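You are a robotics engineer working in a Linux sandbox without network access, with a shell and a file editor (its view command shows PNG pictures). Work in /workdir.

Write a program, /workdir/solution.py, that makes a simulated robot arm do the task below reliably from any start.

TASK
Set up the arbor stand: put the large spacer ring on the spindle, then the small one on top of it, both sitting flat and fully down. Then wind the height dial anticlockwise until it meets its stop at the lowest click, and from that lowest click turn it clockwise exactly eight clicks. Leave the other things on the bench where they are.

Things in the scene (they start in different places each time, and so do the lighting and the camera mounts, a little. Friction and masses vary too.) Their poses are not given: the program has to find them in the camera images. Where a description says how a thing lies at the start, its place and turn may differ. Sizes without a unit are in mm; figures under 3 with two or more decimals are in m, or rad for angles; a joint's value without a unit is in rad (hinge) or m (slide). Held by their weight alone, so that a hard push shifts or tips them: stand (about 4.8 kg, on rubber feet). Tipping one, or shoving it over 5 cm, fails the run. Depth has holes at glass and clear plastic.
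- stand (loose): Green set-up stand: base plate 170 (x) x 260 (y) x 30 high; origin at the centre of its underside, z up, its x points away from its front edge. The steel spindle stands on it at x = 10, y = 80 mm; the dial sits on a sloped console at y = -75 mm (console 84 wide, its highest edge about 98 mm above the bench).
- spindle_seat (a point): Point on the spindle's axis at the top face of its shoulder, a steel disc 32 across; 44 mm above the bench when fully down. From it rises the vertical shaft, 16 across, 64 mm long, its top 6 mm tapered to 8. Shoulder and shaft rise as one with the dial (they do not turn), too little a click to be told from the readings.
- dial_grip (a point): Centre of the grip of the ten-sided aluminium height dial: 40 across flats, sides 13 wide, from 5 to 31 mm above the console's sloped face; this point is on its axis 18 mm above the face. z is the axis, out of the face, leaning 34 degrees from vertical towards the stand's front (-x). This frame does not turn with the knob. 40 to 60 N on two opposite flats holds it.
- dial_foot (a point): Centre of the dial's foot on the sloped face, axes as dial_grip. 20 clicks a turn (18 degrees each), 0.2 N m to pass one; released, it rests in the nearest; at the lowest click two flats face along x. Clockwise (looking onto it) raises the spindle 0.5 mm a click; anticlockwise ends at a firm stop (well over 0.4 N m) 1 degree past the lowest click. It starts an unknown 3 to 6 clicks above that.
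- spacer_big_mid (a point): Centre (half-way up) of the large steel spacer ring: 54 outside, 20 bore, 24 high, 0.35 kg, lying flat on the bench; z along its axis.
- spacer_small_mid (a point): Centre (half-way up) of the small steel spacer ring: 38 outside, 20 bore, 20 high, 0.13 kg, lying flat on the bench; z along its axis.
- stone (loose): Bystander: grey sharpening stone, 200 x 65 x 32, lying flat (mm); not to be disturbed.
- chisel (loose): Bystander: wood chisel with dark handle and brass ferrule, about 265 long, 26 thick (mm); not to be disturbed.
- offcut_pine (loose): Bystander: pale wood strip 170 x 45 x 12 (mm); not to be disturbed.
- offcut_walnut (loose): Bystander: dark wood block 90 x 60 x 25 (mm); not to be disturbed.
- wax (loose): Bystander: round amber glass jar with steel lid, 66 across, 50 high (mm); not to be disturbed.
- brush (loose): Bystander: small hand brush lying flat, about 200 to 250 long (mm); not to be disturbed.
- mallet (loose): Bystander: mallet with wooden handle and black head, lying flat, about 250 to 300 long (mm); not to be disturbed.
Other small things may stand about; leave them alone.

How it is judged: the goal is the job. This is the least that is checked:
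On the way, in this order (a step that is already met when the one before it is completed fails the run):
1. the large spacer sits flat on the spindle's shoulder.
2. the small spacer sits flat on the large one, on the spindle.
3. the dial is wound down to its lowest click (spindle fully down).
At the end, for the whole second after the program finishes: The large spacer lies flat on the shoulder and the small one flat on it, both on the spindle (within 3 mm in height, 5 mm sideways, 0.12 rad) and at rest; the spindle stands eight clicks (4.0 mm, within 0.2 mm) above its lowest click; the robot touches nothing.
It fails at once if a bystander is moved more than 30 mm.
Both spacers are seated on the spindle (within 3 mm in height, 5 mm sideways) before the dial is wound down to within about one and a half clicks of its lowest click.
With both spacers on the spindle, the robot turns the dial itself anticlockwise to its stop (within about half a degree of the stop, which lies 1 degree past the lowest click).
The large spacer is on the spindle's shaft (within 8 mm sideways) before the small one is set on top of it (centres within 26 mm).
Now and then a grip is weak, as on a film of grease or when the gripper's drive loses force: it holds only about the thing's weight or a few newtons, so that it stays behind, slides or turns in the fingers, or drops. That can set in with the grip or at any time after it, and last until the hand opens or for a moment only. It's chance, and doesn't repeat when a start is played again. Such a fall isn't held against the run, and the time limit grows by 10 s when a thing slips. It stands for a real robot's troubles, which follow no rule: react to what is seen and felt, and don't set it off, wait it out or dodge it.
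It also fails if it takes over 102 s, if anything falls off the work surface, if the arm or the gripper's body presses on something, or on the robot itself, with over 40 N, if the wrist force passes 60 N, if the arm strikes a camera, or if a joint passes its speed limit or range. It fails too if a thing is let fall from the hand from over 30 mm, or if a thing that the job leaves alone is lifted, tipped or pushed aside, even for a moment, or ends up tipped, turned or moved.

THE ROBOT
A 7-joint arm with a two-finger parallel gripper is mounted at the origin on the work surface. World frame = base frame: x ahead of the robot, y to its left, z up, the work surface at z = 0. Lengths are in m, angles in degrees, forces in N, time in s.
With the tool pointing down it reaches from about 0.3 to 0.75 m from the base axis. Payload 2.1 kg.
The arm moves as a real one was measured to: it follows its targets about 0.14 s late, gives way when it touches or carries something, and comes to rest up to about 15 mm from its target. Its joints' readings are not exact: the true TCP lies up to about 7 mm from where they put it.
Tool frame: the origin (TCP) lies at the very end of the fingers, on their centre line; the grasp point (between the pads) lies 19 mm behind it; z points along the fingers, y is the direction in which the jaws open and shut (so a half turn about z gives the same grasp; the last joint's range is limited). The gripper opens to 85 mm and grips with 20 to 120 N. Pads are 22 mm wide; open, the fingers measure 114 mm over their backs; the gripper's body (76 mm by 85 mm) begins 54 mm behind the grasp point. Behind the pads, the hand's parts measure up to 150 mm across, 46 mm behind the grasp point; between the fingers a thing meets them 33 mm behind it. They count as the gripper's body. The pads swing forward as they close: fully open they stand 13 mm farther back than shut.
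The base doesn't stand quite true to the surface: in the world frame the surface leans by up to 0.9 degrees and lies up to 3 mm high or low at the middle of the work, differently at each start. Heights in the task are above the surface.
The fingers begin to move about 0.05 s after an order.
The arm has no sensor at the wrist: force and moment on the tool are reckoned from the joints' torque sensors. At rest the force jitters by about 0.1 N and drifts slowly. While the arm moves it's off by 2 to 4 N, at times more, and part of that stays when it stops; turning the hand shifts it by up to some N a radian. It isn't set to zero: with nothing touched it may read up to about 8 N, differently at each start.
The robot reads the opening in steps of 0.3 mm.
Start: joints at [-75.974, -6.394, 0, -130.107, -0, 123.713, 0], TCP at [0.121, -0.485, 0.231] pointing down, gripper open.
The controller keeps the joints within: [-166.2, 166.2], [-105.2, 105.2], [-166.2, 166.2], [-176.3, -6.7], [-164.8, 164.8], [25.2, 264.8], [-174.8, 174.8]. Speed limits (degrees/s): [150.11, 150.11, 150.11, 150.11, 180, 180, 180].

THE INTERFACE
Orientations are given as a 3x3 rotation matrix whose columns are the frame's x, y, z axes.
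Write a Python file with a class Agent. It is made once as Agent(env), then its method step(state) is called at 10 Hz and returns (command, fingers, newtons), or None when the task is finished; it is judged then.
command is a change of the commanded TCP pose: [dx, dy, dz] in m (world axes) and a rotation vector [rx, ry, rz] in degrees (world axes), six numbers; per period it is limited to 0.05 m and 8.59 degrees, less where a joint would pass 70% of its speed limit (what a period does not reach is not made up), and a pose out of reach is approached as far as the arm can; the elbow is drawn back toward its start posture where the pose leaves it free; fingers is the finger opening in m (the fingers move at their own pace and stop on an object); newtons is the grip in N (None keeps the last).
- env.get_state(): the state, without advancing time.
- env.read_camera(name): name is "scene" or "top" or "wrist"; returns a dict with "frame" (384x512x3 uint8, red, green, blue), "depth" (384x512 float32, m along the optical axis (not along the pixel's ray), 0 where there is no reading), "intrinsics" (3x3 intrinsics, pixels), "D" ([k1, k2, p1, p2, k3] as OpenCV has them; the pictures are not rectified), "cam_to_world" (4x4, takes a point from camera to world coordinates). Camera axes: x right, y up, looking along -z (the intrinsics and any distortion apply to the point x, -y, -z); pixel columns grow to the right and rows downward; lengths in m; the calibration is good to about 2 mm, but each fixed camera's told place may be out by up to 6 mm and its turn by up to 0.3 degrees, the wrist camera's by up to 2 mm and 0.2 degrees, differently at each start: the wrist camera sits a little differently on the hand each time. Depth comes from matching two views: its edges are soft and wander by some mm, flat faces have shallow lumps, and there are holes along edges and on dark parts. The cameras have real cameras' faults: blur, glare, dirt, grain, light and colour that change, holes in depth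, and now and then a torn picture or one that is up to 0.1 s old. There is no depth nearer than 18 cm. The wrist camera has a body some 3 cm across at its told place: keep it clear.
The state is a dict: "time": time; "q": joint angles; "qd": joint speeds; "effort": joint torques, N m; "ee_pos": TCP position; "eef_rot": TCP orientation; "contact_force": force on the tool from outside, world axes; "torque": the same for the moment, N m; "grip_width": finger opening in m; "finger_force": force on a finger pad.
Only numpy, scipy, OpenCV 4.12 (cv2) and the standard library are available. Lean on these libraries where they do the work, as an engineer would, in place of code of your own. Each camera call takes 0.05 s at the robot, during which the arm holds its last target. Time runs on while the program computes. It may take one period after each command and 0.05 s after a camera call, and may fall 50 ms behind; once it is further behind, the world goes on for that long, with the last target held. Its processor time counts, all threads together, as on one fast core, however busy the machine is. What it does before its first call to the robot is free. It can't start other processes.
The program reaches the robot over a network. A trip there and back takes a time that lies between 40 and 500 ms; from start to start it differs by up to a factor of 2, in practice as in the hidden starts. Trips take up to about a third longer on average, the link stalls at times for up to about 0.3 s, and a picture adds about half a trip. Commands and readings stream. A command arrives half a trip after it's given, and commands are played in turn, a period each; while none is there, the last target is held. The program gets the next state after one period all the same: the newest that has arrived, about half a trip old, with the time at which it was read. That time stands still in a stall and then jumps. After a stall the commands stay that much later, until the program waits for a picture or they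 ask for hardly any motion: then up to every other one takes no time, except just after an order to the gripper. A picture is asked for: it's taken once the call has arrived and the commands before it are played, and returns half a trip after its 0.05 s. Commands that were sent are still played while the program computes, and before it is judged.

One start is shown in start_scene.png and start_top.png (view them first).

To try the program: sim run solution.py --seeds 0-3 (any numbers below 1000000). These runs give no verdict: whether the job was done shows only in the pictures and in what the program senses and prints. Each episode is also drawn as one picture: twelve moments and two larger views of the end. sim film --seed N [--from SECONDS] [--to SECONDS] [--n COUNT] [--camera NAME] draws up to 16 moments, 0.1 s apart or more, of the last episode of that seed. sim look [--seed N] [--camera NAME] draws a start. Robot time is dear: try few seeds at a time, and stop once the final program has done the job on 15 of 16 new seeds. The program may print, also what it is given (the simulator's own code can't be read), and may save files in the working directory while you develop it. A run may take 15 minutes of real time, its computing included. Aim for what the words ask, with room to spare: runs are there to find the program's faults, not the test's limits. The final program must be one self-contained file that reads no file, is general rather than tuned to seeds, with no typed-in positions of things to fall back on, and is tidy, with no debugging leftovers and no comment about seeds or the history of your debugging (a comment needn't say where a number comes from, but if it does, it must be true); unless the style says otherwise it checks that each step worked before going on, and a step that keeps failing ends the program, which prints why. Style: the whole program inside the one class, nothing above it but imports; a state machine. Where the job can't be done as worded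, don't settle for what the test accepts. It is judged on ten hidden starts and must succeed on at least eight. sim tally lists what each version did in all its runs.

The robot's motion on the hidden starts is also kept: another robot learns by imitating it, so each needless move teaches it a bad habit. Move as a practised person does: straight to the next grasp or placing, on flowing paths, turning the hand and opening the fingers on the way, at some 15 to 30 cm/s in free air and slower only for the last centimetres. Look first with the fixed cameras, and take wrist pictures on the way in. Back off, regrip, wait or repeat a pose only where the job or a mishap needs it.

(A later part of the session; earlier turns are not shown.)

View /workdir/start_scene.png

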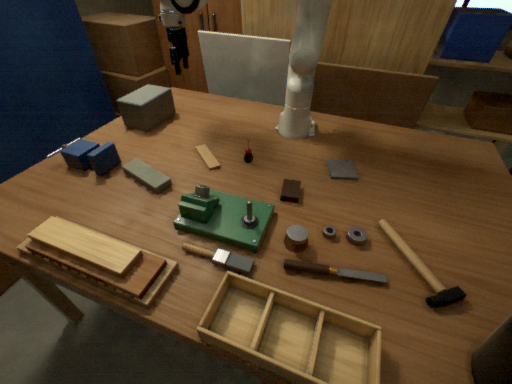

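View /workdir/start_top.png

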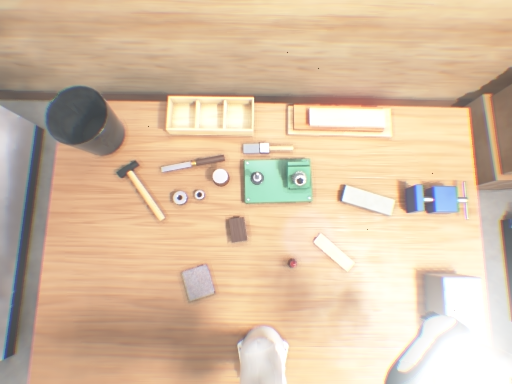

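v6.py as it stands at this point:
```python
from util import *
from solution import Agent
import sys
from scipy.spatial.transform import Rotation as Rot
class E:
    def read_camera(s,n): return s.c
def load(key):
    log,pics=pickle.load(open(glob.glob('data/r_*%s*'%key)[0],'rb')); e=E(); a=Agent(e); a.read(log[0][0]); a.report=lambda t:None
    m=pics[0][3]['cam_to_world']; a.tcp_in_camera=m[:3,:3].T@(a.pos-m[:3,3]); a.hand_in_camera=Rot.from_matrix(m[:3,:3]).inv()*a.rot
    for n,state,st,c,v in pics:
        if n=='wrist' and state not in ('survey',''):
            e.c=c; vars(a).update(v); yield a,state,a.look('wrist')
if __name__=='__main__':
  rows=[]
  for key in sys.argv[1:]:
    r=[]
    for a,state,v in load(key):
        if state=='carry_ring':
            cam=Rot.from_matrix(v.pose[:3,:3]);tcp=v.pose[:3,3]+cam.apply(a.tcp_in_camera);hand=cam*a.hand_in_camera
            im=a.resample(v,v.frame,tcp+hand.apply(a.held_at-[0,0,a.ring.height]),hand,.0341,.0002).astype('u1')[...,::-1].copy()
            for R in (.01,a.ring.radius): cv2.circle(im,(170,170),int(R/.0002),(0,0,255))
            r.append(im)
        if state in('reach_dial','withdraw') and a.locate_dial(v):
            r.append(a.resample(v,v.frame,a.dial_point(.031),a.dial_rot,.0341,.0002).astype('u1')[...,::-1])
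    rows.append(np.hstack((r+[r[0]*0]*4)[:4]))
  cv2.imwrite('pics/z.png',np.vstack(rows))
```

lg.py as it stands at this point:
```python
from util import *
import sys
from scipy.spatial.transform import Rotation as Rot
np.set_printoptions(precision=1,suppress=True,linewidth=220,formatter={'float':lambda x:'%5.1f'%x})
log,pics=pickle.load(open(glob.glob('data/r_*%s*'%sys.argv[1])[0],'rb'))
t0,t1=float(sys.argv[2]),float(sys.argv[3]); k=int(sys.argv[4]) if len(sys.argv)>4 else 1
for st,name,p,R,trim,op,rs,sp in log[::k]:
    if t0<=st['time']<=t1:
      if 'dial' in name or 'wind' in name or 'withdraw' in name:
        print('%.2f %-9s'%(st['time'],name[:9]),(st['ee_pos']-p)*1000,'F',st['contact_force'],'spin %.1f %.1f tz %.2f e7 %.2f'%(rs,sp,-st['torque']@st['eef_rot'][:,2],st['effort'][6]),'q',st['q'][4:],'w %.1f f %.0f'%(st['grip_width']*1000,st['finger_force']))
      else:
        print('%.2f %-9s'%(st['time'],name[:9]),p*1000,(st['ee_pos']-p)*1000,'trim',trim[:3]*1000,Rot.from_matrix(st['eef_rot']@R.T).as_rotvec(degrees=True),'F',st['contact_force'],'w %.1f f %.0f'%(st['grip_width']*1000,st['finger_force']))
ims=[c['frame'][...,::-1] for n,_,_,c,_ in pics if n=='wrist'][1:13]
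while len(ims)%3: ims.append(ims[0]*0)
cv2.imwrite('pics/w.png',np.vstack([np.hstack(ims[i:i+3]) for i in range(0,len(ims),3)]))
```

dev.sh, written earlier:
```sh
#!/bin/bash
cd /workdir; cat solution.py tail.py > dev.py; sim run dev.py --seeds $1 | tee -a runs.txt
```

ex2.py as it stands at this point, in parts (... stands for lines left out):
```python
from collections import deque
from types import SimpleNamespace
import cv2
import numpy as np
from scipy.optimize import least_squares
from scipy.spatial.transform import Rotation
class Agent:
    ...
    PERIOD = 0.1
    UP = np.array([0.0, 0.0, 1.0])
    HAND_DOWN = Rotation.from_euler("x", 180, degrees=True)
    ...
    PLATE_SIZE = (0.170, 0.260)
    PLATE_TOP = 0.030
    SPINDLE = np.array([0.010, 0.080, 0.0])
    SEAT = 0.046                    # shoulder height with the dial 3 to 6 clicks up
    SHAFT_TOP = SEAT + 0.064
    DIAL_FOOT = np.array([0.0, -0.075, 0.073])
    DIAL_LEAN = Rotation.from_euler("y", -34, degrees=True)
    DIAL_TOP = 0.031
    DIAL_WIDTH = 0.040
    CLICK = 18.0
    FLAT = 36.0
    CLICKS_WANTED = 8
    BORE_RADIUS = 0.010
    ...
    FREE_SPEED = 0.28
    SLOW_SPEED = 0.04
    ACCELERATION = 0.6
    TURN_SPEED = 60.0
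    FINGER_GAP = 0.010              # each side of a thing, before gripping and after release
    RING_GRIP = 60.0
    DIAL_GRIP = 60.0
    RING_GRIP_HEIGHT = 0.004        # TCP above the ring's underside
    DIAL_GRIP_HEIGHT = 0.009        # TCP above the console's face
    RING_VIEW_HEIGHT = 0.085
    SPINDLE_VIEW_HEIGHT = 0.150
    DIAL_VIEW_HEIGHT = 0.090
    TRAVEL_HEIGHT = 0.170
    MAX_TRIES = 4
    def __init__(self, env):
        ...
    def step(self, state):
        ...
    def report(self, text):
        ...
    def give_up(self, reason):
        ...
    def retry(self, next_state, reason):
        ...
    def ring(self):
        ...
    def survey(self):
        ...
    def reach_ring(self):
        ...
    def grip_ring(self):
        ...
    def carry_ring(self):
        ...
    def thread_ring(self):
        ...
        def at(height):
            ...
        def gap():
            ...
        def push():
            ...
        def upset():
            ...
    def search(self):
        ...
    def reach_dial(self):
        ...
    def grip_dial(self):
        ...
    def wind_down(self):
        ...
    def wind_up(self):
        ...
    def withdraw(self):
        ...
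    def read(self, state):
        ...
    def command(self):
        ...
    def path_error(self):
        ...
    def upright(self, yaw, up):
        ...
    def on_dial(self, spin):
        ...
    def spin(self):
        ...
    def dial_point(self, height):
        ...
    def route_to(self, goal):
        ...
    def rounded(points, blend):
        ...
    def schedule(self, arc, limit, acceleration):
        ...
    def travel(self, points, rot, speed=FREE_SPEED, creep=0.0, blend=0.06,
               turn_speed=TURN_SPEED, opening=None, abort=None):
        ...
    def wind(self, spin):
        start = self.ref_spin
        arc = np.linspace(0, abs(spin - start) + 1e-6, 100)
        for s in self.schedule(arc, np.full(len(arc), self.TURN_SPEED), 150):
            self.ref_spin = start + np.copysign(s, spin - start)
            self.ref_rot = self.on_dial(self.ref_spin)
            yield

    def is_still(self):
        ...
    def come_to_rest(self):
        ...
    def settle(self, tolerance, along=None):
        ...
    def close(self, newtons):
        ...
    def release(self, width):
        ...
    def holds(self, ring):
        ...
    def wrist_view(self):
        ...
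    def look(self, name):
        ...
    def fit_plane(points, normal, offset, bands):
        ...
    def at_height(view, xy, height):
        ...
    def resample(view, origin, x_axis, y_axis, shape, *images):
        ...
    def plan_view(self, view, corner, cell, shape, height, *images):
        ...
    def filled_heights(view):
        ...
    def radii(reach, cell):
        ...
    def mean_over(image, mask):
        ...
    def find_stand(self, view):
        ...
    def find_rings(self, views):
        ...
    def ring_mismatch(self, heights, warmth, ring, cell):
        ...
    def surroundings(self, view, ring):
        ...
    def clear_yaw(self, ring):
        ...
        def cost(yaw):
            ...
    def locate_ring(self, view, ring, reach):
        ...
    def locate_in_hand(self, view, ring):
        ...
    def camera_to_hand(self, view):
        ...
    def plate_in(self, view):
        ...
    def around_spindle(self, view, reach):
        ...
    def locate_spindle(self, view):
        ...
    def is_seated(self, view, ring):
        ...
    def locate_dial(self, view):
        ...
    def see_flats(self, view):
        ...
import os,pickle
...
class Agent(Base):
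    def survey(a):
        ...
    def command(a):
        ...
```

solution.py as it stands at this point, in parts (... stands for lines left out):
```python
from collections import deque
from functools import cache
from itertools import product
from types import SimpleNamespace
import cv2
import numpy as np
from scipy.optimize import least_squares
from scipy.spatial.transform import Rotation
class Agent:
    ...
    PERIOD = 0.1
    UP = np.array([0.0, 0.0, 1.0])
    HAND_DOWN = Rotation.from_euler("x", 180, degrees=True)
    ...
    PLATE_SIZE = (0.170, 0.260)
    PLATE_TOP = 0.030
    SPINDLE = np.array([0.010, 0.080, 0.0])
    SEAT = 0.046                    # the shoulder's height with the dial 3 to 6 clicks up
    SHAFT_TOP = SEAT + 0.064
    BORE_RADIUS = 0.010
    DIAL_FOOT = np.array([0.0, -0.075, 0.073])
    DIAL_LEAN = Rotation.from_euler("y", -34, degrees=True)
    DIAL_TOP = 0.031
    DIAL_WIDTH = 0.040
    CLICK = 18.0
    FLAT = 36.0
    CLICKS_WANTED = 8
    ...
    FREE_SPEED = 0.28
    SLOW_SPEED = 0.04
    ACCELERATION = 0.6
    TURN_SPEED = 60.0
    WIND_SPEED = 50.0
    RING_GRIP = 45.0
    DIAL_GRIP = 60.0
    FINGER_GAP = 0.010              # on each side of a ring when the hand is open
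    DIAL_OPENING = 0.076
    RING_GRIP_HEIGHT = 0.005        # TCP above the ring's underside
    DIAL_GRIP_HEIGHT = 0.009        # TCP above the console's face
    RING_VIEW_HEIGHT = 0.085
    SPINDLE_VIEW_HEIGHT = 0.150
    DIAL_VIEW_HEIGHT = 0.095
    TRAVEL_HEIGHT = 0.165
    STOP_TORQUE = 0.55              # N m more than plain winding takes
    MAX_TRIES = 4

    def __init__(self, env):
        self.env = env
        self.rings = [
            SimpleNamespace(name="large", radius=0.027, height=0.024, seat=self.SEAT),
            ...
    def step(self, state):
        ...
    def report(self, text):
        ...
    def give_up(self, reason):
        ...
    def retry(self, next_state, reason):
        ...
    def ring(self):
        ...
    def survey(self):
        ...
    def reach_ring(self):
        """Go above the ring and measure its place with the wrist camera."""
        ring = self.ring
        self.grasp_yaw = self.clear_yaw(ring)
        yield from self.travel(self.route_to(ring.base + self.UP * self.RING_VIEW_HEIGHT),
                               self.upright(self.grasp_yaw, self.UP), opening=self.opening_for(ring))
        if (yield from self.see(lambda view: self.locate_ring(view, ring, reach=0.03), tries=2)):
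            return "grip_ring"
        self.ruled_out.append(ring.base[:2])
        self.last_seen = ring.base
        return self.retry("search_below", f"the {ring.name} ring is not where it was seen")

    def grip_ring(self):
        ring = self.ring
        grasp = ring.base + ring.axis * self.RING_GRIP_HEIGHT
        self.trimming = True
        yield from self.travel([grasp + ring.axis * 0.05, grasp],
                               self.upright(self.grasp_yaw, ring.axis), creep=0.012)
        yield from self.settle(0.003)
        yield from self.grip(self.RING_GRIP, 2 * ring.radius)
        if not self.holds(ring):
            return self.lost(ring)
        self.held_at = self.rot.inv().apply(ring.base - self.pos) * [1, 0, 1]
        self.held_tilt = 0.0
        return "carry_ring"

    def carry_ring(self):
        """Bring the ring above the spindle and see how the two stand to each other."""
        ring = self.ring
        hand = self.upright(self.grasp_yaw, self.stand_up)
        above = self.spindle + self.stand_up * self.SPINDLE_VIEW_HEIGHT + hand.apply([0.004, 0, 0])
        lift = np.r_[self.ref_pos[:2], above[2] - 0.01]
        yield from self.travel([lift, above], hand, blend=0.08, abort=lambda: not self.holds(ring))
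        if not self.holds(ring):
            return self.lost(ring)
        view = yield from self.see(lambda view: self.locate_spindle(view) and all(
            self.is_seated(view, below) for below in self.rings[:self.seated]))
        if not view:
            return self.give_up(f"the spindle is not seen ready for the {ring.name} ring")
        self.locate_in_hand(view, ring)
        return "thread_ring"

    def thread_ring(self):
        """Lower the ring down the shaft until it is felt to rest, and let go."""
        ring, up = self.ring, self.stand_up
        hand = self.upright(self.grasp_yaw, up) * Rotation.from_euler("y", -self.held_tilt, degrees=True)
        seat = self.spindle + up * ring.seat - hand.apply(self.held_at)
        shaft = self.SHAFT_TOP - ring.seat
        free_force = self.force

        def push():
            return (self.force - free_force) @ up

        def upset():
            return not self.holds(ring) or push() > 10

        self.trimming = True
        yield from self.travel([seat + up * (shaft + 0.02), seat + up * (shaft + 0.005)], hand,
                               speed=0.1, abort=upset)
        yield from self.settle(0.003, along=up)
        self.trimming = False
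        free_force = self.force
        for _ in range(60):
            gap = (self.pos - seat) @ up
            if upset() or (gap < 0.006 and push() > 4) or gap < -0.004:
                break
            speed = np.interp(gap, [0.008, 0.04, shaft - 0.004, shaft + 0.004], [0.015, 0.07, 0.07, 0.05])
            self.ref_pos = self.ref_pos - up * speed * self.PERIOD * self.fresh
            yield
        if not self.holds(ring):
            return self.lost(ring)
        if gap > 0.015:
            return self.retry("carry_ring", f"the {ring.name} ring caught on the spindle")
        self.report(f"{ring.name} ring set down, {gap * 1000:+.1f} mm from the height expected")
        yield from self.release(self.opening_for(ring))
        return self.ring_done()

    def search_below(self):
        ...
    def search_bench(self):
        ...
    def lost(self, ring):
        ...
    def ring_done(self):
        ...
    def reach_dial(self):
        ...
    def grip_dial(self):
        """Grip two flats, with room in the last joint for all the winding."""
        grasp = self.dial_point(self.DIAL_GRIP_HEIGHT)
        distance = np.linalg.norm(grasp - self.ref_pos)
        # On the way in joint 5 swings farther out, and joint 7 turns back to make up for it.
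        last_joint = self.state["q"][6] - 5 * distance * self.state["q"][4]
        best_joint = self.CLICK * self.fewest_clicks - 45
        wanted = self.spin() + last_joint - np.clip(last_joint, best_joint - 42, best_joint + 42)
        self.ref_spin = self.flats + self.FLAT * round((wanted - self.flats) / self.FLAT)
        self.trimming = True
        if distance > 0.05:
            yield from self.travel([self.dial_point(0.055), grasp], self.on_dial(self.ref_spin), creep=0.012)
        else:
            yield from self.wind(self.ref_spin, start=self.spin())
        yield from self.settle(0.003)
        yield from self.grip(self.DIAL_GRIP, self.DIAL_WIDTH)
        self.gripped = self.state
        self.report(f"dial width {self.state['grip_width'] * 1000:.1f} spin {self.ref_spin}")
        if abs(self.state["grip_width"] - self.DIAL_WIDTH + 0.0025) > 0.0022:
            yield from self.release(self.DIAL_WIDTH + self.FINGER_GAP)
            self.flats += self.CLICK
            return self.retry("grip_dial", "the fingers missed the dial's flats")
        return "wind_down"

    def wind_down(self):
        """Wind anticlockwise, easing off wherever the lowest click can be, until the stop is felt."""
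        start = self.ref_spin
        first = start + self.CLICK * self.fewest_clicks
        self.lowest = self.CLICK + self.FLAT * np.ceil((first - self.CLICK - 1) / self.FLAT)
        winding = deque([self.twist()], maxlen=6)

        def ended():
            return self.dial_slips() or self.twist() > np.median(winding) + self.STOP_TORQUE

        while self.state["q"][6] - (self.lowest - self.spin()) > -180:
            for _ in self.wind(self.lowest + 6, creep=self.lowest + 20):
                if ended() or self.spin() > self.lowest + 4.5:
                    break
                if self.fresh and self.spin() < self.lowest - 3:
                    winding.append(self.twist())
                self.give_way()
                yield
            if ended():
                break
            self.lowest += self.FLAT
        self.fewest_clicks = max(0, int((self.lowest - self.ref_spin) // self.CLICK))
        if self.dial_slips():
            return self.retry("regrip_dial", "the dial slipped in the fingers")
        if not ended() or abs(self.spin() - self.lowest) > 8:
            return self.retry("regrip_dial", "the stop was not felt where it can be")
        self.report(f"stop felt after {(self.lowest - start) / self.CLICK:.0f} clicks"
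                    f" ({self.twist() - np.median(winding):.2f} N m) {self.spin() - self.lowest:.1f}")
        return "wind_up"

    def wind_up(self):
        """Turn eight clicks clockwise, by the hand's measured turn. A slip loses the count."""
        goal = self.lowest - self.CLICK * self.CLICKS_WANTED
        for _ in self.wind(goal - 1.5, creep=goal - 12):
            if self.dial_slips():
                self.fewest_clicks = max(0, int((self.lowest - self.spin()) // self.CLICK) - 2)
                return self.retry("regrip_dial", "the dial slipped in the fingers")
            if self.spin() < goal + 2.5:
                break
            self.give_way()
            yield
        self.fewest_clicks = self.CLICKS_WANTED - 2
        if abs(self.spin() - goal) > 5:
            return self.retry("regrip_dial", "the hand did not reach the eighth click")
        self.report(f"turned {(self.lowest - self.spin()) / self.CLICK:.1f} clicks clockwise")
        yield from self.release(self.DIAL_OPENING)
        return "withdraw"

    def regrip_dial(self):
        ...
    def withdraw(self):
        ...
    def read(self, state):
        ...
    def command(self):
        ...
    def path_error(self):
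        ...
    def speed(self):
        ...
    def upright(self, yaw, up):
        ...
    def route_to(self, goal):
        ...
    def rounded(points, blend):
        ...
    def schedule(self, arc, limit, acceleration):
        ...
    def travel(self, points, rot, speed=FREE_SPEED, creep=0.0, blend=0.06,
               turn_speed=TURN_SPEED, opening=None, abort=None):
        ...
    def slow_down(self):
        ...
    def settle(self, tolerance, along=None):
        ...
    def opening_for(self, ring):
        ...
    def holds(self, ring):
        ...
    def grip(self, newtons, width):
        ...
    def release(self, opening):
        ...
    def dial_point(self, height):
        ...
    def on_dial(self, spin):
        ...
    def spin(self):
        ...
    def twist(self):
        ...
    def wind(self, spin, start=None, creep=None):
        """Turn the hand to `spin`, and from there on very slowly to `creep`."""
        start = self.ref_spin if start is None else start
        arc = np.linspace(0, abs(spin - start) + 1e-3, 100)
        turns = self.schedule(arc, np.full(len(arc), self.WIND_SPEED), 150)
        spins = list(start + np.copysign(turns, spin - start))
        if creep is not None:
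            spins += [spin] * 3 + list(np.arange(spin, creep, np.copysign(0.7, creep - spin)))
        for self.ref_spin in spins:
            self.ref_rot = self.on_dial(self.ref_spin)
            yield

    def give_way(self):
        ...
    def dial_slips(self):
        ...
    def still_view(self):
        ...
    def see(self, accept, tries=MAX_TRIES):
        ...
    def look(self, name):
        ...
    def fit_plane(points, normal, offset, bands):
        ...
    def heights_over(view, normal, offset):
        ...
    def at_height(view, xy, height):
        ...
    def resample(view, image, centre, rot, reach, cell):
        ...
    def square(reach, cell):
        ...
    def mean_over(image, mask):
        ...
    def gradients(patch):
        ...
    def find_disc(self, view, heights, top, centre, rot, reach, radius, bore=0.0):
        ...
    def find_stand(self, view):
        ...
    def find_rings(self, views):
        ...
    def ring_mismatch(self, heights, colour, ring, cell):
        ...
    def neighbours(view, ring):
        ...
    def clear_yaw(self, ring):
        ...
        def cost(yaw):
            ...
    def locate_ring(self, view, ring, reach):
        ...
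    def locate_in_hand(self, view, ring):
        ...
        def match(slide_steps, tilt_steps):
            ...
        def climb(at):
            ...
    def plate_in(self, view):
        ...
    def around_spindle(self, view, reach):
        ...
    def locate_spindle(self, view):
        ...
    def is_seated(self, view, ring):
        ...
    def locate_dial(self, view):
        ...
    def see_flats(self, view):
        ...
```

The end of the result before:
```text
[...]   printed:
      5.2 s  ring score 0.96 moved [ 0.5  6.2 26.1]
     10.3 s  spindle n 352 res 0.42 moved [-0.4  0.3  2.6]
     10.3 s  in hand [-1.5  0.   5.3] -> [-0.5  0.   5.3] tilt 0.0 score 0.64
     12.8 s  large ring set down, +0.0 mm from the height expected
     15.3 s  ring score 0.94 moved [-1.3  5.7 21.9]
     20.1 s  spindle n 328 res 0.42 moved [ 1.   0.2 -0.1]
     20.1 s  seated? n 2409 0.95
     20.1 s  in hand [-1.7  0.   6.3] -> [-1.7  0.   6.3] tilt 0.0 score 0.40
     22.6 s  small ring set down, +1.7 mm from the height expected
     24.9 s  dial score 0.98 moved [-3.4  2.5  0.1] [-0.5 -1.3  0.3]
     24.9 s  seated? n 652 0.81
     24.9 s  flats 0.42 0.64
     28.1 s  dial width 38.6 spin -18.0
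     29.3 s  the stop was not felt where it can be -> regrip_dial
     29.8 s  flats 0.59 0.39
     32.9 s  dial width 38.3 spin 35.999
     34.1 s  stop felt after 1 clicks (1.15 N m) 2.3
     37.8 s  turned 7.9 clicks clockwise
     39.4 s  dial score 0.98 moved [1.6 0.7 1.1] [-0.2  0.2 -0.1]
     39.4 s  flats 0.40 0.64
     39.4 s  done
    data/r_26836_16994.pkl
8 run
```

```bash
cd /workdir; python3 - <<'E'
from v6 import *
ims=[];ds=[]
for key in ('14058','14055','14057','15653'):
    for a,state,v in load(key):
        if state=='carry_ring':
            ims.append(v.frame[100:,130:450,::-1]); ds.append(hm(v.heights,v.valid,.02,.13)[100:,130:450]); print(a.spindle,v.pose[:3,3]);break
cv2.imwrite('pics/z.png',np.vstack([np.hstack(ims),np.hstack(ds)]))
E
python3 lg.py 16994 25 34.5
```

View /workdir/pics/z.png

```text
[ 0.63198593 -0.03404328 -0.0045242 ] [ 0.56494797 -0.06942624  0.27893084]
[ 0.57153389 -0.00812104  0.00992869] [ 0.50308322 -0.03145615  0.29591014]
[ 0.59156471 -0.03759143  0.00108152] [ 0.51922689 -0.0712129   0.28533883]
[ 0.58426336 -0.08370498 -0.00241273] [ 0.52303416 -0.12307246  0.28246148]
25.27 grip_dial [  1.3   1.2   2.9] F [  1.8   2.2  -1.9] spin -18.0 -8.1 tz 0.18 e7 0.40 q [-17.0 187.7  20.9] w 75.9 f 0
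25.37 grip_dial [ -4.7   5.2  14.5] F [  1.5   2.9  -2.6] spin -18.0 -8.1 tz 0.32 e7 0.58 q [-17.0 187.7  20.9] w 75.9 f 0
25.47 grip_dial [-13.9   8.2  30.5] F [  2.6   2.2  -1.7] spin -18.0 -8.2 tz 0.19 e7 0.85 q [-17.1 187.7  20.9] w 75.9 f 0
25.57 grip_dial [-23.0  14.5  43.6] F [  2.8   4.0  -0.4] spin -18.0 -8.2 tz 0.12 e7 0.58 q [-21.6 188.0  24.9] w 75.9 f 0
25.67 grip_dial [-30.3  20.1  50.7] F [  1.3   4.6   0.8] spin -18.0 -9.0 tz 0.09 e7 0.17 q [-27.9 189.0  31.1] w 75.9 f 0
25.77 grip_dial [-32.4  17.2  50.2] F [  1.1   4.2   0.3] spin -18.0 -11.7 tz 0.36 e7 0.71 q [-29.3 191.3  34.5] w 75.9 f 0
25.87 grip_dial [-31.7  12.5  42.5] F [  1.4   3.8   1.2] spin -18.0 -14.6 tz 0.21 e7 0.43 q [-28.8 194.3  36.7] w 75.9 f 0
25.97 grip_dial [-29.2   9.3  31.1] F [  1.8   3.6  -0.5] spin -18.0 -16.5 tz 0.27 e7 0.60 q [-27.7 196.7  37.9] w 75.9 f 0
26.07 grip_dial [-25.0   7.7  19.8] F [  1.7   3.2  -0.1] spin -18.0 -17.1 tz 0.16 e7 0.50 q [-26.8 198.0  38.1] w 75.9 f 0
26.17 grip_dial [-19.4   7.0  10.7] F [  2.1   2.9  -0.6] spin -18.0 -17.3 tz 0.15 e7 0.24 q [-26.1 198.5  38.1] w 75.9 f 0
26.27 grip_dial [-14.1   6.6   5.8] F [  1.2   1.9  -0.3] spin -18.0 -17.5 tz 0.13 e7 -0.03 q [-25.6 198.5  38.1] w 75.9 f 0
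26.36 grip_dial [ -9.8   6.3   4.2] F [  0.5   3.5  -0.4] spin -18.0 -17.8 tz 0.43 e7 0.04 q [-25.1 198.5  38.1] w 75.9 f 0
26.47 grip_dial [ -6.0   5.7   4.1] F [  1.1   3.6  -1.4] spin -18.0 -18.1 tz 0.48 e7 0.06 q [-24.5 198.5  37.9] w 75.9 f 0
26.57 grip_dial [ -3.8   4.7   5.1] F [  1.0   4.2  -1.3] spin -18.0 -18.3 tz 0.55 e7 0.08 q [-23.8 198.5  37.3] w 75.9 f 0
26.67 grip_dial [ -2.5   3.6   6.0] F [  0.4   3.8  -1.2] spin -18.0 -18.3 tz 0.56 e7 0.15 q [-23.0 198.5  36.6] w 75.9 f 0
26.77 grip_dial [ -1.8   2.5   6.4] F [  1.2   4.5  -1.5] spin -18.0 -18.4 tz 0.61 e7 0.18 q [-22.3 198.5  35.9] w 75.9 f 0
26.87 grip_dial [ -1.5   1.5   6.6] F [  0.3   4.9  -1.4] spin -18.0 -18.4 tz 0.72 e7 0.34 q [-21.6 198.5  35.2] w 75.9 f 0
26.97 grip_dial [ -1.1   0.7   6.7] F [  1.2   4.9  -1.8] spin -18.0 -18.3 tz 0.67 e7 0.33 q [-21.0 198.5  34.4] w 75.9 f 0
27.07 grip_dial [ -0.8   0.0   6.7] F [  1.0   5.4  -1.7] spin -18.0 -18.3 tz 0.76 e7 0.32 q [-20.3 198.5  33.7] w 75.9 f 0
27.17 grip_dial [ -0.7  -0.4   6.2] F [  2.1   6.0  -1.4] spin -18.0 -18.2 tz 0.70 e7 0.31 q [-19.6 198.5  33.0] w 75.9 f 0
27.26 grip_dial [ -0.9  -0.5   5.1] F [  2.6   4.6  -0.4] spin -18.0 -18.1 tz 0.35 e7 -0.07 q [-19.0 198.5  32.4] w 75.9 f 0
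27.37 grip_dial [ -1.0  -0.5   3.5] F [  2.9   4.8  -1.0] spin -18.0 -18.1 tz 0.40 e7 -0.02 q [-18.4 198.6  31.7] w 75.9 f 0
27.46 grip_dial [ -1.2  -0.4   1.9] F [  2.3   3.6  -0.4] spin -18.0 -18.0 tz 0.25 e7 -0.12 q [-17.8 198.7  31.1] w 75.9 f 0
27.57 grip_dial [ -1.3  -0.2  -0.1] F [  2.3   3.4   0.2] spin -18.0 -17.9 tz 0.17 e7 -0.23 q [-17.1 199.0  30.5] w 75.9 f 0
27.67 grip_dial [ -1.2  -0.0  -1.5] F [  1.7   3.5   0.6] spin -18.0 -17.9 tz 0.21 e7 -0.14 q [-16.6 199.1  30.0] w 75.9 f 0
27.77 grip_dial [ -1.0   0.1  -2.3] F [  1.3   3.4   0.2] spin -18.0 -17.9 tz 0.26 e7 -0.19 q [-16.1 199.2  29.5] w 63.2 f 0
27.87 grip_dial [ -0.8   0.0  -2.5] F [  1.6   3.8   0.1] spin -18.0 -17.9 tz 0.30 e7 -0.06 q [-15.6 199.2  29.0] w 48.4 f 0
27.95 grip_dial [ -0.5   0.4  -2.0] F [ -5.7   5.1   3.7] spin -18.0 -17.9 tz 0.34 e7 -0.18 q [-15.2 199.3  28.6] w 38.6 f 59
28.07 wind_down [ -0.5   0.4  -2.0] F [ -7.5   4.8   6.7] spin -17.2 -17.8 tz 0.21 e7 -0.17 q [-14.9 199.4  28.2] w 38.6 f 60
28.17 wind_down [ -0.5   0.4  -2.1] F [ -9.0   5.2   8.5] spin -15.0 -17.8 tz 0.23 e7 -0.17 q [-14.5 199.4  27.8] w 38.6 f 60
28.27 wind_down [ -0.5   0.4  -2.1] F [ -9.2   5.4   8.8] spin -11.3 -17.8 tz 0.26 e7 -0.15 q [-14.2 199.4  27.4] w 38.6 f 60
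28.37 wind_down [ -0.4   0.3  -2.1] F [ -8.9   5.1   8.7] spin -6.4 -17.5 tz 0.18 e7 -0.23 q [-13.9 199.5  26.8] w 38.6 f 60
28.47 wind_down [ -0.5   0.3  -2.1] F [ -8.4   5.2   8.5] spin -1.4 -16.3 tz 0.10 e7 -0.35 q [-13.9 199.5  25.6] w 38.6 f 60
28.57 wind_down [ -0.5   0.2  -2.1] F [ -7.1   4.5   8.2] spin 3.6 -14.1 tz -0.17 e7 -0.66 q [-13.9 199.5  23.4] w 38.6 f 60
28.67 wind_down [ -0.6  -0.1  -2.1] F [ -6.3   5.8   7.2] spin 8.5 -10.7 tz -0.10 e7 -0.54 q [-13.9 199.5  20.0] w 38.6 f 60
28.77 wind_down [ -0.7  -0.4  -2.1] F [ -4.1   5.3   4.9] spin 13.5 -6.4 tz -0.00 e7 -0.33 q [-14.1 199.5  15.8] w 38.6 f 60
28.87 wind_down [ -0.9  -0.7  -2.0] F [  3.5   5.7  -0.4] spin 18.5 -1.6 tz -0.05 e7 -0.39 q [-14.8 199.6  11.6] w 38.6 f 60
28.97 wind_down [ -1.0  -1.0  -2.0] F [  3.4   5.9  -0.6] spin 23.5 3.1 tz -0.25 e7 -0.56 q [-15.6 199.6   7.7] w 38.6 f 60
29.07 wind_down [ -1.0  -1.3  -2.0] F [  3.0   4.5  -0.0] spin 28.5 7.8 tz -0.26 e7 -0.63 q [-16.4 199.7   3.8] w 38.6 f 60
29.17 wind_down [ -1.0  -1.6  -2.0] F [  1.5   5.1  -0.4] spin 33.5 13.0 tz 0.06 e7 -0.26 q [-17.3 199.8  -0.5] w 38.6 f 60
29.27 regrip_di [ -0.9  -1.9  -2.0] F [  3.6   5.1   0.9] spin 38.4 18.0 tz -0.65 e7 -1.02 q [-18.2 199.9  -4.7] w 38.6 f 60
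29.37 regrip_di [ -0.9  -2.2  -1.9] F [  0.9   5.0   0.4] spin 38.4 22.7 tz -0.41 e7 -0.78 q [-19.0 200.0  -8.8] w 38.6 f 60
29.47 regrip_di [ -0.8  -2.5  -1.8] F [  0.6   5.1  -0.2] spin 38.4 27.7 tz -0.16 e7 -0.45 q [-19.8 200.1 -13.0] w 38.6 f 60
29.57 regrip_di [ -0.1  -2.9  -2.4] F [  1.9   5.2  -0.7] spin 38.4 32.8 tz -0.33 e7 -0.50 q [-20.5 200.2 -17.3] w 51.7 f 0
29.67 regrip_di [  0.4  -3.8  -2.8] F [  2.6   3.8  -0.8] spin 38.4 35.7 tz -0.42 e7 -0.74 q [-20.6 200.3 -20.1] w 59.8 f 0
29.77 grip_dial [  0.5  -3.8  -3.1] F [  2.9   3.7  -0.3] spin 36.5 37.0 tz -0.53 e7 -0.92 q [-20.6 200.3 -21.4] w 60.1 f 0
30.07 grip_dial [  0.9  -1.1  -3.2] F [  3.4   2.7  -0.7] spin 36.0 38.4 tz -0.54 e7 -0.97 q [-20.6 200.3 -22.7] w 60.1 f 0
30.23 grip_dial [  1.0  -0.4  -3.2] F [  2.8   3.0  -1.1] spin 36.0 38.5 tz -0.43 e7 -0.86 q [-20.6 200.3 -22.8] w 60.1 f 0
30.33 grip_dial [  1.3  -0.7  -3.0] F [  2.6   2.6  -1.0] spin 36.0 38.1 tz -0.41 e7 -0.58 q [-20.2 200.3 -22.8] w 60.1 f 0
30.43 grip_dial [  2.1  -0.5  -2.7] F [  2.8   2.5  -1.5] spin 36.0 37.3 tz -0.37 e7 -0.63 q [-19.2 200.3 -22.8] w 60.1 f 0
30.53 grip_dial [  2.7   0.4  -2.6] F [  2.2   2.7  -0.8] spin 36.0 36.6 tz -0.34 e7 -0.74 q [-18.4 200.3 -22.8] w 60.1 f 0
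30.63 grip_dial [  3.3   0.9  -2.4] F [  1.8   2.6  -0.8] spin 36.0 36.3 tz -0.28 e7 -0.71 q [-17.7 200.3 -23.1] w 60.1 f 0
30.73 grip_dial [  3.7   1.1  -2.3] F [  1.7   3.2  -0.2] spin 36.0 36.2 tz -0.33 e7 -0.76 q [-17.1 200.3 -23.5] w 60.1 f 0
30.83 grip_dial [  4.0   1.0  -2.2] F [  1.5   3.6  -0.7] spin 36.0 36.1 tz -0.28 e7 -0.68 q [-16.5 200.3 -24.0] w 60.1 f 0
30.93 grip_dial [  4.1   0.8  -2.3] F [  1.4   4.0  -0.5] spin 36.0 36.1 tz -0.26 e7 -0.66 q [-16.0 200.2 -24.4] w 60.1 f 0
31.03 grip_dial [  4.0   0.4  -2.6] F [  2.2   4.0  -1.0] spin 36.0 36.1 tz -0.35 e7 -0.74 q [-15.5 200.1 -24.9] w 60.1 f 0
31.13 grip_dial [  3.6   0.0  -3.3] F [  2.5   4.2  -0.2] spin 36.0 36.1 tz -0.49 e7 -0.89 q [-15.1 200.0 -25.3] w 60.1 f 0
31.23 grip_dial [  3.2  -0.4  -3.9] F [  3.3   3.7  -0.4] spin 36.0 36.1 tz -0.56 e7 -0.93 q [-14.7 199.8 -25.7] w 60.1 f 0
31.33 grip_dial [  2.8  -0.8  -4.6] F [  3.7   3.5   0.1] spin 36.0 36.0 tz -0.68 e7 -1.06 q [-14.3 199.6 -26.1] w 60.1 f 0
31.43 grip_dial [  2.5  -1.2  -4.8] F [  3.3   3.8   0.3] spin 36.0 36.0 tz -0.65 e7 -1.04 q [-14.0 199.4 -26.4] w 60.1 f 0
31.53 grip_dial [  2.5  -1.4  -4.3] F [  2.7   3.5  -0.5] spin 36.0 36.0 tz -0.47 e7 -0.86 q [-13.6 199.2 -26.8] w 60.1 f 0
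31.63 grip_dial [  2.8  -1.5  -3.5] F [  2.6   3.6  -0.7] spin 36.0 36.0 tz -0.45 e7 -0.86 q [-13.3 199.0 -27.1] w 60.1 f 0
31.73 grip_dial [  3.1  -1.5  -2.4] F [  2.9   2.9  -1.2] spin 36.0 36.0 tz -0.39 e7 -0.76 q [-13.0 198.8 -27.4] w 60.1 f 0
31.83 grip_dial [  3.6  -1.4  -1.0] F [  2.8   2.8  -1.6] spin 36.0 36.0 tz -0.33 e7 -0.72 q [-12.7 198.7 -27.7] w 60.1 f 0
31.93 grip_dial [  4.2  -1.2   0.5] F [  3.3   2.1  -0.1] spin 36.0 36.0 tz -0.55 e7 -0.99 q [-12.4 198.6 -27.9] w 60.1 f 0
32.03 grip_dial [  4.3  -1.0   1.8] F [  2.8   3.1   0.0] spin 36.0 36.0 tz -0.50 e7 -0.88 q [-12.1 198.5 -28.2] w 60.1 f 0
32.13 grip_dial [  3.9  -0.7   2.5] F [  3.7   3.2  -0.7] spin 36.0 36.0 tz -0.60 e7 -1.00 q [-11.9 198.5 -28.5] w 60.1 f 0
32.23 grip_dial [  3.1  -0.4   2.7] F [  3.5   2.8  -0.5] spin 36.0 36.0 tz -0.55 e7 -0.98 q [-11.6 198.5 -28.7] w 60.1 f 0
32.33 grip_dial [  2.1  -0.2   2.5] F [  4.1   2.4  -1.5] spin 36.0 36.0 tz -0.53 e7 -0.94 q [-11.3 198.5 -29.0] w 60.1 f 0
32.43 grip_dial [  1.1   0.0   2.1] F [  3.9   2.3  -1.1] spin 36.0 36.0 tz -0.55 e7 -0.99 q [-11.1 198.5 -29.3] w 60.1 f 0
32.53 grip_dial [ -0.1   0.2   1.3] F [  5.3   3.4  -1.8] spin 36.0 36.0 tz -0.76 e7 -1.12 q [-10.8 198.5 -29.5] w 60.1 f 0
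32.58 grip_dial [ -0.7   0.3   0.9] F [  5.6   3.7  -0.9] spin 36.0 36.0 tz -0.88 e7 -1.28 q [-10.7 198.5 -29.7] w 60.1 f 0
32.58 grip_dial [ -0.7   0.3   0.9] F [  5.6   3.7  -0.9] spin 36.0 36.0 tz -0.88 e7 -1.28 q [-10.7 198.5 -29.7] w 60.1 f 0
32.83 grip_dial [ -1.6  -2.4   1.9] F [  6.6   9.0  -4.9] spin 36.0 35.9 tz -0.45 e7 -0.59 q [ -9.9 198.7 -30.5] w 38.3 f 61
32.93 wind_down [ -1.7  -2.1   2.0] F [  9.2   2.9  -6.8] spin 36.6 35.9 tz -0.36 e7 -0.79 q [ -9.8 198.6 -30.5] w 38.3 f 62
33.02 wind_down [ -1.6  -2.2   2.0] F [  8.4   2.6  -6.4] spin 38.4 35.9 tz -0.37 e7 -0.82 q [ -9.7 198.6 -30.6] w 38.3 f 62
33.12 wind_down [ -1.6  -2.1   2.0] F [  7.2   2.8  -5.7] spin 41.5 35.9 tz -0.39 e7 -0.80 q [ -9.6 198.6 -30.8] w 38.3 f 62
33.23 wind_down [ -1.6  -2.2   2.0] F [  6.0   2.8  -4.9] spin 45.7 35.9 tz -0.37 e7 -0.76 q [ -9.4 198.6 -30.9] w 38.3 f 62
33.33 wind_down [ -1.6  -2.2   2.0] F [  5.2   3.2  -4.7] spin 50.3 36.0 tz -0.36 e7 -0.78 q [ -9.3 198.6 -31.2] w 38.3 f 62
33.42 wind_down [ -1.5  -2.2   2.0] F [  5.9   3.0  -3.0] spin 54.5 36.6 tz -0.62 e7 -1.03 q [ -9.3 198.6 -31.8] w 38.3 f 62
33.53 wind_down [ -1.5  -2.2   2.0] F [  7.8   1.2  -4.9] spin 57.6 38.2 tz -0.58 e7 -1.04 q [ -9.3 198.6 -33.4] w 38.3 f 62
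33.63 wind_down [ -1.6  -2.3   2.0] F [  9.5   2.5  -5.1] spin 59.4 40.6 tz -0.75 e7 -1.18 q [ -9.3 198.6 -35.8] w 38.3 f 62
33.73 wind_down [ -1.6  -2.5   2.1] F [ 11.4   3.5  -5.2] spin 60.0 44.1 tz -0.78 e7 -1.16 q [ -9.4 198.6 -39.2] w 38.3 f 62
33.83 wind_down [ -1.5  -2.6   2.2] F [ 13.6   2.2  -7.5] spin 60.0 48.3 tz -0.67 e7 -0.98 q [-10.2 198.6 -42.8] w 38.3 f 61
33.93 wind_down [ -1.4  -2.7   2.3] F [ 14.4   2.4  -8.9] spin 60.0 52.3 tz -0.76 e7 -1.08 q [-11.1 198.6 -46.0] w 38.3 f 62
34.02 wind_down [ -1.3  -2.8   2.4] F [ 15.3   2.3  -8.9] spin 60.0 55.0 tz -1.06 e7 -1.30 q [-11.6 198.6 -48.3] w 38.3 f 62
34.13 wind_up   [ -1.3  -2.7   2.4] F [ 14.9   3.5  -9.3] spin 58.9 56.3 tz -1.79 e7 -2.15 q [-11.7 198.6 -49.4] w 38.3 f 62
34.23 wind_up   [ -1.3  -2.7   2.4] F [ 14.5   3.4  -9.4] spin 57.0 56.5 tz -1.84 e7 -2.18 q [-11.7 198.6 -49.7] w 38.3 f 62
34.33 wind_up   [ -1.3  -2.7   2.4] F [ 14.3   3.3  -9.5] spin 53.4 56.6 tz -1.84 e7 -2.31 q [-11.7 198.6 -49.7] w 38.3 f 62
34.43 wind_up   [ -1.3  -2.7   2.4] F [ 14.3   3.2  -9.6] spin 48.6 56.6 tz -1.84 e7 -2.24 q [-11.7 198.6 -49.8] w 38.3 f 62
```

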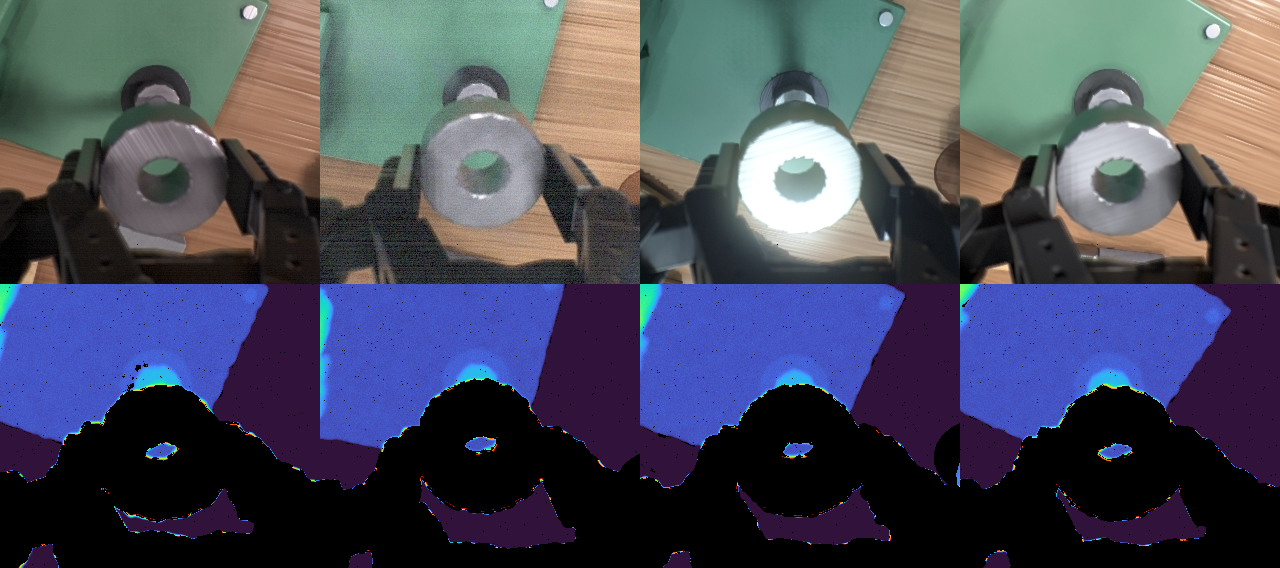

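```bash
cd /workdir; python3 - <<'E'
s=open('solution.py').read()
def rep(a,b):
    global s
    assert s.count(a)==1,a
    s=s.replace(a,b)
rep('''        """Bring the ring above the spindle and see how the two stand to each other."""
        ring = self.ring
        hand = self.upright(self.grasp_yaw, self.stand_up)
        above = self.spindle + self.stand_up * self.SPINDLE_VIEW_HEIGHT + hand.apply([0.004, 0, 0])
''','''        """Bring the ring to just short of the spindle, where it doesn't hide it, and look at both."""
        ring = self.ring
        self.yaw = np.clip(self.yaw, 0, 45)
        hand = self.upright(self.yaw, self.stand_up)
        side = np.copysign(0.04, hand.inv().apply(self.ref_pos - self.spindle)[1])
        above = self.spindle + self.stand_up * self.SPINDLE_VIEW_HEIGHT + hand.apply([0.008, side, 0])
''')
s=s.replace('self.grasp_yaw','self.yaw')
rep('''[seat + up * (shaft + 0.02), seat + up * (shaft + 0.005)], hand,
                               speed=0.1, abort=upset)''','''[seat + up * (shaft + 0.03), seat + up * (shaft + 0.006)], hand,
                               speed=0.15, blend=0.02, abort=upset)''')
a=s.index('    def wind_down(self):'); b=s.index('    def wind_up(self):')
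s=s[:a]+'''    def wind_down(self):
        """Wind anticlockwise, easing off wherever the lowest click can be, until the stop is felt."""
        start = self.ref_spin
        first = start + self.CLICK * self.fewest_clicks
        self.lowest = self.CLICK + self.FLAT * np.ceil((first - self.CLICK - 1) / self.FLAT)
        self.fewest_clicks = 0
        winding = deque([self.twist()], maxlen=6)
        while self.state["q"][6] - (self.lowest - self.spin()) > -180:
            for _ in self.wind(self.lowest + 6, creep=self.lowest + 20):
                beyond = self.spin() - self.lowest
                resistance = self.twist() - np.median(winding)
                if self.dial_slips():
                    return self.retry("regrip_dial", "the dial slipped in the fingers")
                if resistance > self.STOP_TORQUE and abs(beyond) < 8 and self.speed() < 0.012:
                    self.report(f"stop felt after {(self.lowest - start) / self.CLICK:.0f} clicks"
                                f" ({resistance:.2f} N m) {beyond:.1f}")
                    return "wind_up"
                if resistance > 1.6 * self.STOP_TORQUE and beyond < -8:
                    return self.retry("regrip_dial", "the dial resisted between its possible stops")
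                if beyond > (4.5 if resistance < self.STOP_TORQUE / 2 else 8):
                    break
                if self.fresh and beyond < -3:
                    winding.append(self.twist())
                self.give_way()
                yield
            self.lowest += self.FLAT
        return self.retry("regrip_dial", "the last joint ran out before the stop was felt")

'''+s[b:]
rep('STOP_TORQUE = 0.55 ','STOP_TORQUE = 0.75 ')
rep('''        yield from self.settle(0.003)
        yield from self.grip(self.DIAL_GRIP''','''        yield from self.settle(0.004)
        yield from self.grip(self.DIAL_GRIP''')
rep('''        arc = np.linspace(0, abs(spin - start) + 1e-3, 100)''','''        arc = np.linspace(0, abs(spin - start) + 1e-6, 100)''')
rep('''        best_joint = self.CLICK * self.fewest_clicks - 45
        wanted = self.spin() + last_joint - np.clip(last_joint, best_joint - 42, best_joint + 42)
''','''        lowest_joint = self.CLICK * max(self.fewest_clicks, 2) - 87
        wanted = self.spin() + last_joint - np.clip(last_joint, lowest_joint, lowest_joint + 84)
''')
open('solution.py','w').write(s)
E
./dev.sh 5-7 | grep -v drawn;./dev.sh 10-14 | grep -v drawn
```

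```text
seed 5: ran (38.68 s, 0.23 s of it while the program computed)
  peaks (forces smoothed over 0.04 s; joint_speed as a share of its limit): {'wrist_N': 10.87, 'joint_speed': 0.67}
  printed:
      4.7 s  ring score 0.98 moved [-2.1  6.1 25.3]
      9.8 s  spindle n 771 res 0.35 moved [-0.   6.6  3.8]
      9.8 s  in hand [-1.5  0.   5.3] -> [-1.5 -1.5  3.3] tilt 0.0 score 0.56
     13.2 s  large ring set down, +3.2 mm from the height expected
     16.4 s  ring score 0.97 moved [-2.   4.5 22.3]
     20.9 s  spindle n 517 res 0.39 moved [ 0.3  0.2 -0.2]
     20.9 s  seated? n 3140 0.89
     20.9 s  in hand [-0.9 -0.   7.2] -> [-0.9 -1.   3.2] tilt 0.0 score 0.51
     23.2 s  small ring set down, +5.3 mm from the height expected
     26.0 s  dial score 0.99 moved [ 3.5 -1.3 -1.3] [ 0.3 -0.6  1.1]
     26.0 s  seated? n 1410 0.76
     26.0 s  flats 0.46 0.73
     28.6 s  dial width 38.6 spin -90.0
     32.0 s  stop felt after 6 clicks (0.79 N m) 3.2
     35.6 s  turned 7.9 clicks clockwise
     37.0 s  dial score 1.00 moved [ 1.8 -1.3  1.3] [ 0.1  0.4 -0.1]
     37.0 s  flats 0.39 0.63
     37.0 s  done
    data/r_27035_22241.pkl
seed 6: ran (36.43 s, 0.17 s of it while the program computed)
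  peaks (forces smoothed over 0.04 s; joint_speed as a share of its limit): {'wrist_N': 13.56, 'joint_speed': 0.67}
  printed:
      4.3 s  ring score 0.98 moved [ 3.1  4.7 20.7]
      7.7 s  spindle n 695 res 0.40 moved [ 3.5  6.9 -4. ]
      7.7 s  in hand [-3.4 -0.   7.8] -> [-2.4 -1.5  7.8] tilt 0.0 score 0.67
     10.2 s  large ring set down, +1.3 mm from the height expected
     13.0 s  ring score 0.96 moved [ 4.7  7.7 18.5]
     18.3 s  spindle n 506 res 0.51 moved [-0.1  0.7 -0.2]
     18.3 s  seated? n 3397 0.92
     18.3 s  in hand [-2.2  0.   4.6] -> [-1.7 -1.5  4.6] tilt 0.0 score 0.53
     20.7 s  small ring set down, +1.2 mm from the height expected
     23.7 s  dial score 1.00 moved [-0.4 -2.   0.5] [-0.3  0.1  0.3]
     23.7 s  seated? n 530 0.94
     23.7 s  flats 0.53 0.79
     26.4 s  dial width 38.6 spin -90.0
     29.9 s  stop felt after 6 clicks (0.78 N m) 3.1
     33.5 s  turned 7.9 clicks clockwise
     34.9 s  dial score 1.00 moved [ 0.8 -0.5  0.6] [ 0.1  0.4 -0.2]
     34.9 s  flats 0.40 0.59
     34.9 s  done
    data/r_27034_22238.pkl
seed 7: ran (38.42 s, 0.23 s of it while the program computed)
  peaks (forces smoothed over 0.04 s; joint_speed as a share of its limit): {'wrist_N': 16.12, 'joint_speed': 0.66}
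  printed:
      5.1 s  ring score 0.95 moved [ 0.7  8.3 26.5]
      9.6 s  spindle n 760 res 0.29 moved [3.7 7.2 3.3]
      9.6 s  in hand [-0.5  0.   7.3] -> [1.  0.  7.3] tilt 0.0 score 0.85
     12.8 s  large ring set down, -0.5 mm from the height expected
     15.9 s  ring score 0.97 moved [ 2.   6.2 22.1]
     20.9 s  spindle n 532 res 0.46 moved [ 0.4  0.3 -0.1]
     20.9 s  seated? n 3059 0.91
     20.9 s  in hand [-3.1 -0.   6.7] -> [-2.6  0.5  4.7] tilt 0.0 score 0.85
     23.5 s  small ring set down, +2.0 mm from the height expected
     26.3 s  dial score 0.99 moved [-2.5 -1.8 -1.8] [ 0.2 -1.   0.3]
     26.3 s  seated? n 662 0.94
     26.3 s  flats 0.48 0.79
     29.5 s  dial width 38.6 spin -90.0
     31.7 s  stop felt after 4 clicks (0.78 N m) 2.3
     35.3 s  turned 7.9 clicks clockwise
     36.7 s  dial score 0.99 moved [ 1.  -0.1  0.3] [0.1 0.5 0.3]
     36.7 s  flats 0.39 0.62
     36.7 s  done
    data/r_27043_22240.pkl
3 run
seed 10: ran (43.38 s, 0.21 s of it while the program computed)
  peaks (forces smoothed over 0.04 s; joint_speed as a share of its limit): {'wrist_N': 13.83, 'joint_speed': 0.67}
  printed:
      5.4 s  ring score 0.98 moved [-1.1  3.1 25.5]
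      8.4 s  the large ring slipped from the fingers -> reach_ring
      9.4 s  ring score 0.97 moved [ 1.   1.  24.1]
     14.5 s  spindle n 835 res 0.40 moved [3.2 4.2 3.9]
     14.5 s  in hand [0. 0. 8.] -> [0.5 0.5 6. ] tilt 0.0 score 0.72
     17.4 s  large ring set down, +2.7 mm from the height expected
     20.1 s  ring score 0.98 moved [ 2.5  5.5 22.3]
     25.0 s  spindle n 528 res 0.44 moved [ 0.1 -0.  -0. ]
     25.0 s  seated? n 3081 0.90
     25.0 s  in hand [-1.7 -0.   4.3] -> [-1.7  0.5  2.3] tilt 0.0 score 0.65
     27.4 s  small ring set down, +2.7 mm from the height expected
     30.2 s  dial score 0.98 moved [-1.2 -1.8  0.5] [-0.2  0.2  0.3]
     30.2 s  seated? n 800 0.86
     30.2 s  flats 0.81 0.54
     32.7 s  dial width 38.6 spin -72.0
     36.5 s  stop felt after 5 clicks (0.83 N m) 4.6
     40.3 s  turned 7.9 clicks clockwise
     41.7 s  dial score 0.99 moved [-0.1  1.  -0.6] [0.2 0.2 0.1]
     41.7 s  flats 0.48 0.78
     41.7 s  done
    data/r_27278_24807.pkl
seed 11: ran (38.95 s, 0.16 s of it while the program computed)
  peaks (forces smoothed over 0.04 s; joint_speed as a share of its limit): {'wrist_N': 14.24, 'joint_speed': 0.51}
  printed:
      4.6 s  ring score 0.97 moved [10.   4.3 22.7]
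      9.8 s  spindle n 774 res 0.29 moved [10.4  6.  -2. ]
      9.8 s  in hand [-1.4  0.   4. ] -> [-0.9 -1.   4. ] tilt 0.0 score 0.83
     13.2 s  large ring set down, +0.1 mm from the height expected
     16.1 s  ring score 0.98 moved [ 7.3  9.7 19.4]
     21.5 s  spindle n 488 res 0.34 moved [-1.   0.4 -0.2]
     21.5 s  seated? n 3246 0.93
     21.5 s  in hand [-2.  -0.   4.3] -> [-1.5 -1.5  4.3] tilt 0.0 score 0.71
     24.5 s  small ring set down, +0.3 mm from the height expected
     27.8 s  dial score 0.99 moved [-1.9 -2.5  2.2] [-0.7 -0.8 -0.1]
     27.8 s  seated? n 970 0.75
     27.8 s  flats 0.51 0.74
     30.4 s  dial width 38.6 spin -90.0
     32.5 s  stop felt after 4 clicks (1.02 N m) 2.6
     36.1 s  turned 7.9 clicks clockwise
     37.4 s  dial score 0.99 moved [-2.1 -1.5 -1.1] [-0.1  0.3 -0.2]
     37.4 s  flats 0.40 0.58
     37.4 s  done
    data/r_27213_24806.pkl
seed 12: ran (38.7 s, 0.5 s of it while the program computed)
  peaks (forces smoothed over 0.04 s; joint_speed as a share of its limit): {'wrist_N': 17.34, 'joint_speed': 0.43}
  printed:
      5.3 s  ring score 0.97 moved [ 0.1  6.1 26.1]
      9.8 s  spindle n 800 res 0.39 moved [0.4 0.9 2.7]
      9.8 s  in hand [-0.8  0.   7.9] -> [0.2 0.  7.9] tilt 0.0 score 0.63
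     12.7 s  large ring set down, -0.0 mm from the height expected
     15.2 s  ring score 0.92 moved [-1.5  5.5 21.9]
     19.9 s  spindle n 482 res 0.25 moved [ 0.1  0.2 -0. ]
     19.9 s  seated? n 2810 0.98
     19.9 s  in hand [-1.6  0.   6.4] -> [-1.1  0.   6.4] tilt 0.0 score 0.42
     23.8 s  small ring set down, +0.0 mm from the height expected
     26.1 s  dial score 0.98 moved [-3.3  1.6 -0.1] [-0.5 -1.3  0.4]
     26.1 s  seated? n 426 0.96
     26.1 s  flats 0.44 0.64
     29.2 s  dial width 38.6 spin -18.0
     31.4 s  stop felt after 4 clicks (1.26 N m) 2.7
     35.2 s  turned 7.9 clicks clockwise
     36.9 s  dial score 0.98 moved [2.2 1.2 1.5] [-0.2  0.1 -0.3]
     36.9 s  flats 0.40 0.69
     36.9 s  done
    data/r_27213_24809.pkl
seed 13: ran (39.34 s, 0.22 s of it while the program computed)
  peaks (forces smoothed over 0.04 s; joint_speed as a share of its limit): {'wrist_N': 12.07, 'joint_speed': 0.55}
  printed:
      5.2 s  ring score 0.98 moved [-4.7  3.  27.1]
     10.2 s  spindle n 828 res 0.44 moved [-1.3  3.7  3.3]
     10.2 s  in hand [-1.5  0.   7.2] -> [-0.5 -2.   7.2] tilt 0.0 score 0.83
     13.1 s  large ring set down, +0.3 mm from the height expected
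     15.7 s  ring score 0.96 moved [-4.5  3.5 22.6]
     20.4 s  spindle n 520 res 0.31 moved [ 0.7  0.4 -0.2]
     20.4 s  seated? n 3003 0.90
     20.4 s  in hand [-3.  -0.   7.3] -> [-1.5 -2.   7.3] tilt 0.0 score 0.51
     25.1 s  small ring set down, -0.3 mm from the height expected
     28.4 s  dial score 0.98 moved [-3.1 -0.2  0.3] [-0.1 -0.1 -0.9]
     28.4 s  seated? n 726 0.94
     28.4 s  flats 0.51 0.76
     30.6 s  dial width 38.3 spin -54.0
     32.8 s  stop felt after 4 clicks (0.95 N m) 2.8
     36.4 s  turned 7.9 clicks clockwise
     37.8 s  dial score 0.99 moved [ 1.3 -2.   1.1] [-0.   0.1 -0.3]
     37.8 s  flats 0.43 0.70
     37.8 s  done
    data/r_27220_24810.pkl
seed 14: ran (35.95 s, 0.15 s of it while the program computed)
  peaks (forces smoothed over 0.04 s; joint_speed as a share of its limit): {'wrist_N': 12.76, 'joint_speed': 0.4}
  printed:
      4.5 s  ring score 0.98 moved [ 5.9  1.1 22.8]
      8.4 s  spindle n 851 res 0.70 moved [ 6.1  1.  -1.5]
      8.4 s  in hand [-3.1 -0.   8.2] -> [-1.1 -0.5  8.2] tilt 0.0 score 0.70
     11.2 s  large ring set down, +0.7 mm from the height expected
     14.2 s  ring score 0.96 moved [ 2.5  2.5 18.7]
     19.3 s  spindle n 538 res 0.44 moved [-0.5 -0.4 -0.2]
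     19.3 s  seated? n 3050 0.91
     19.3 s  in hand [-2.5 -0.   6.1] -> [-1.  -0.5  6.1] tilt 0.0 score 0.62
     21.6 s  small ring set down, +0.9 mm from the height expected
     24.1 s  dial score 0.99 moved [-1.6 -1.2  2. ] [-0.7 -0.8  0.2]
     24.1 s  seated? n 968 0.85
     24.1 s  flats 0.77 0.50
     26.4 s  dial width 38.6 spin -72.0
     29.6 s  stop felt after 5 clicks (1.13 N m) 3.1
     33.2 s  turned 7.9 clicks clockwise
     34.4 s  dial score 1.00 moved [ 1.  -0.8  0.6] [ 0.   0.2 -0.1]
     34.4 s  flats 0.42 0.75
     34.4 s  done
    data/r_27385_26567.pkl
5 run
```

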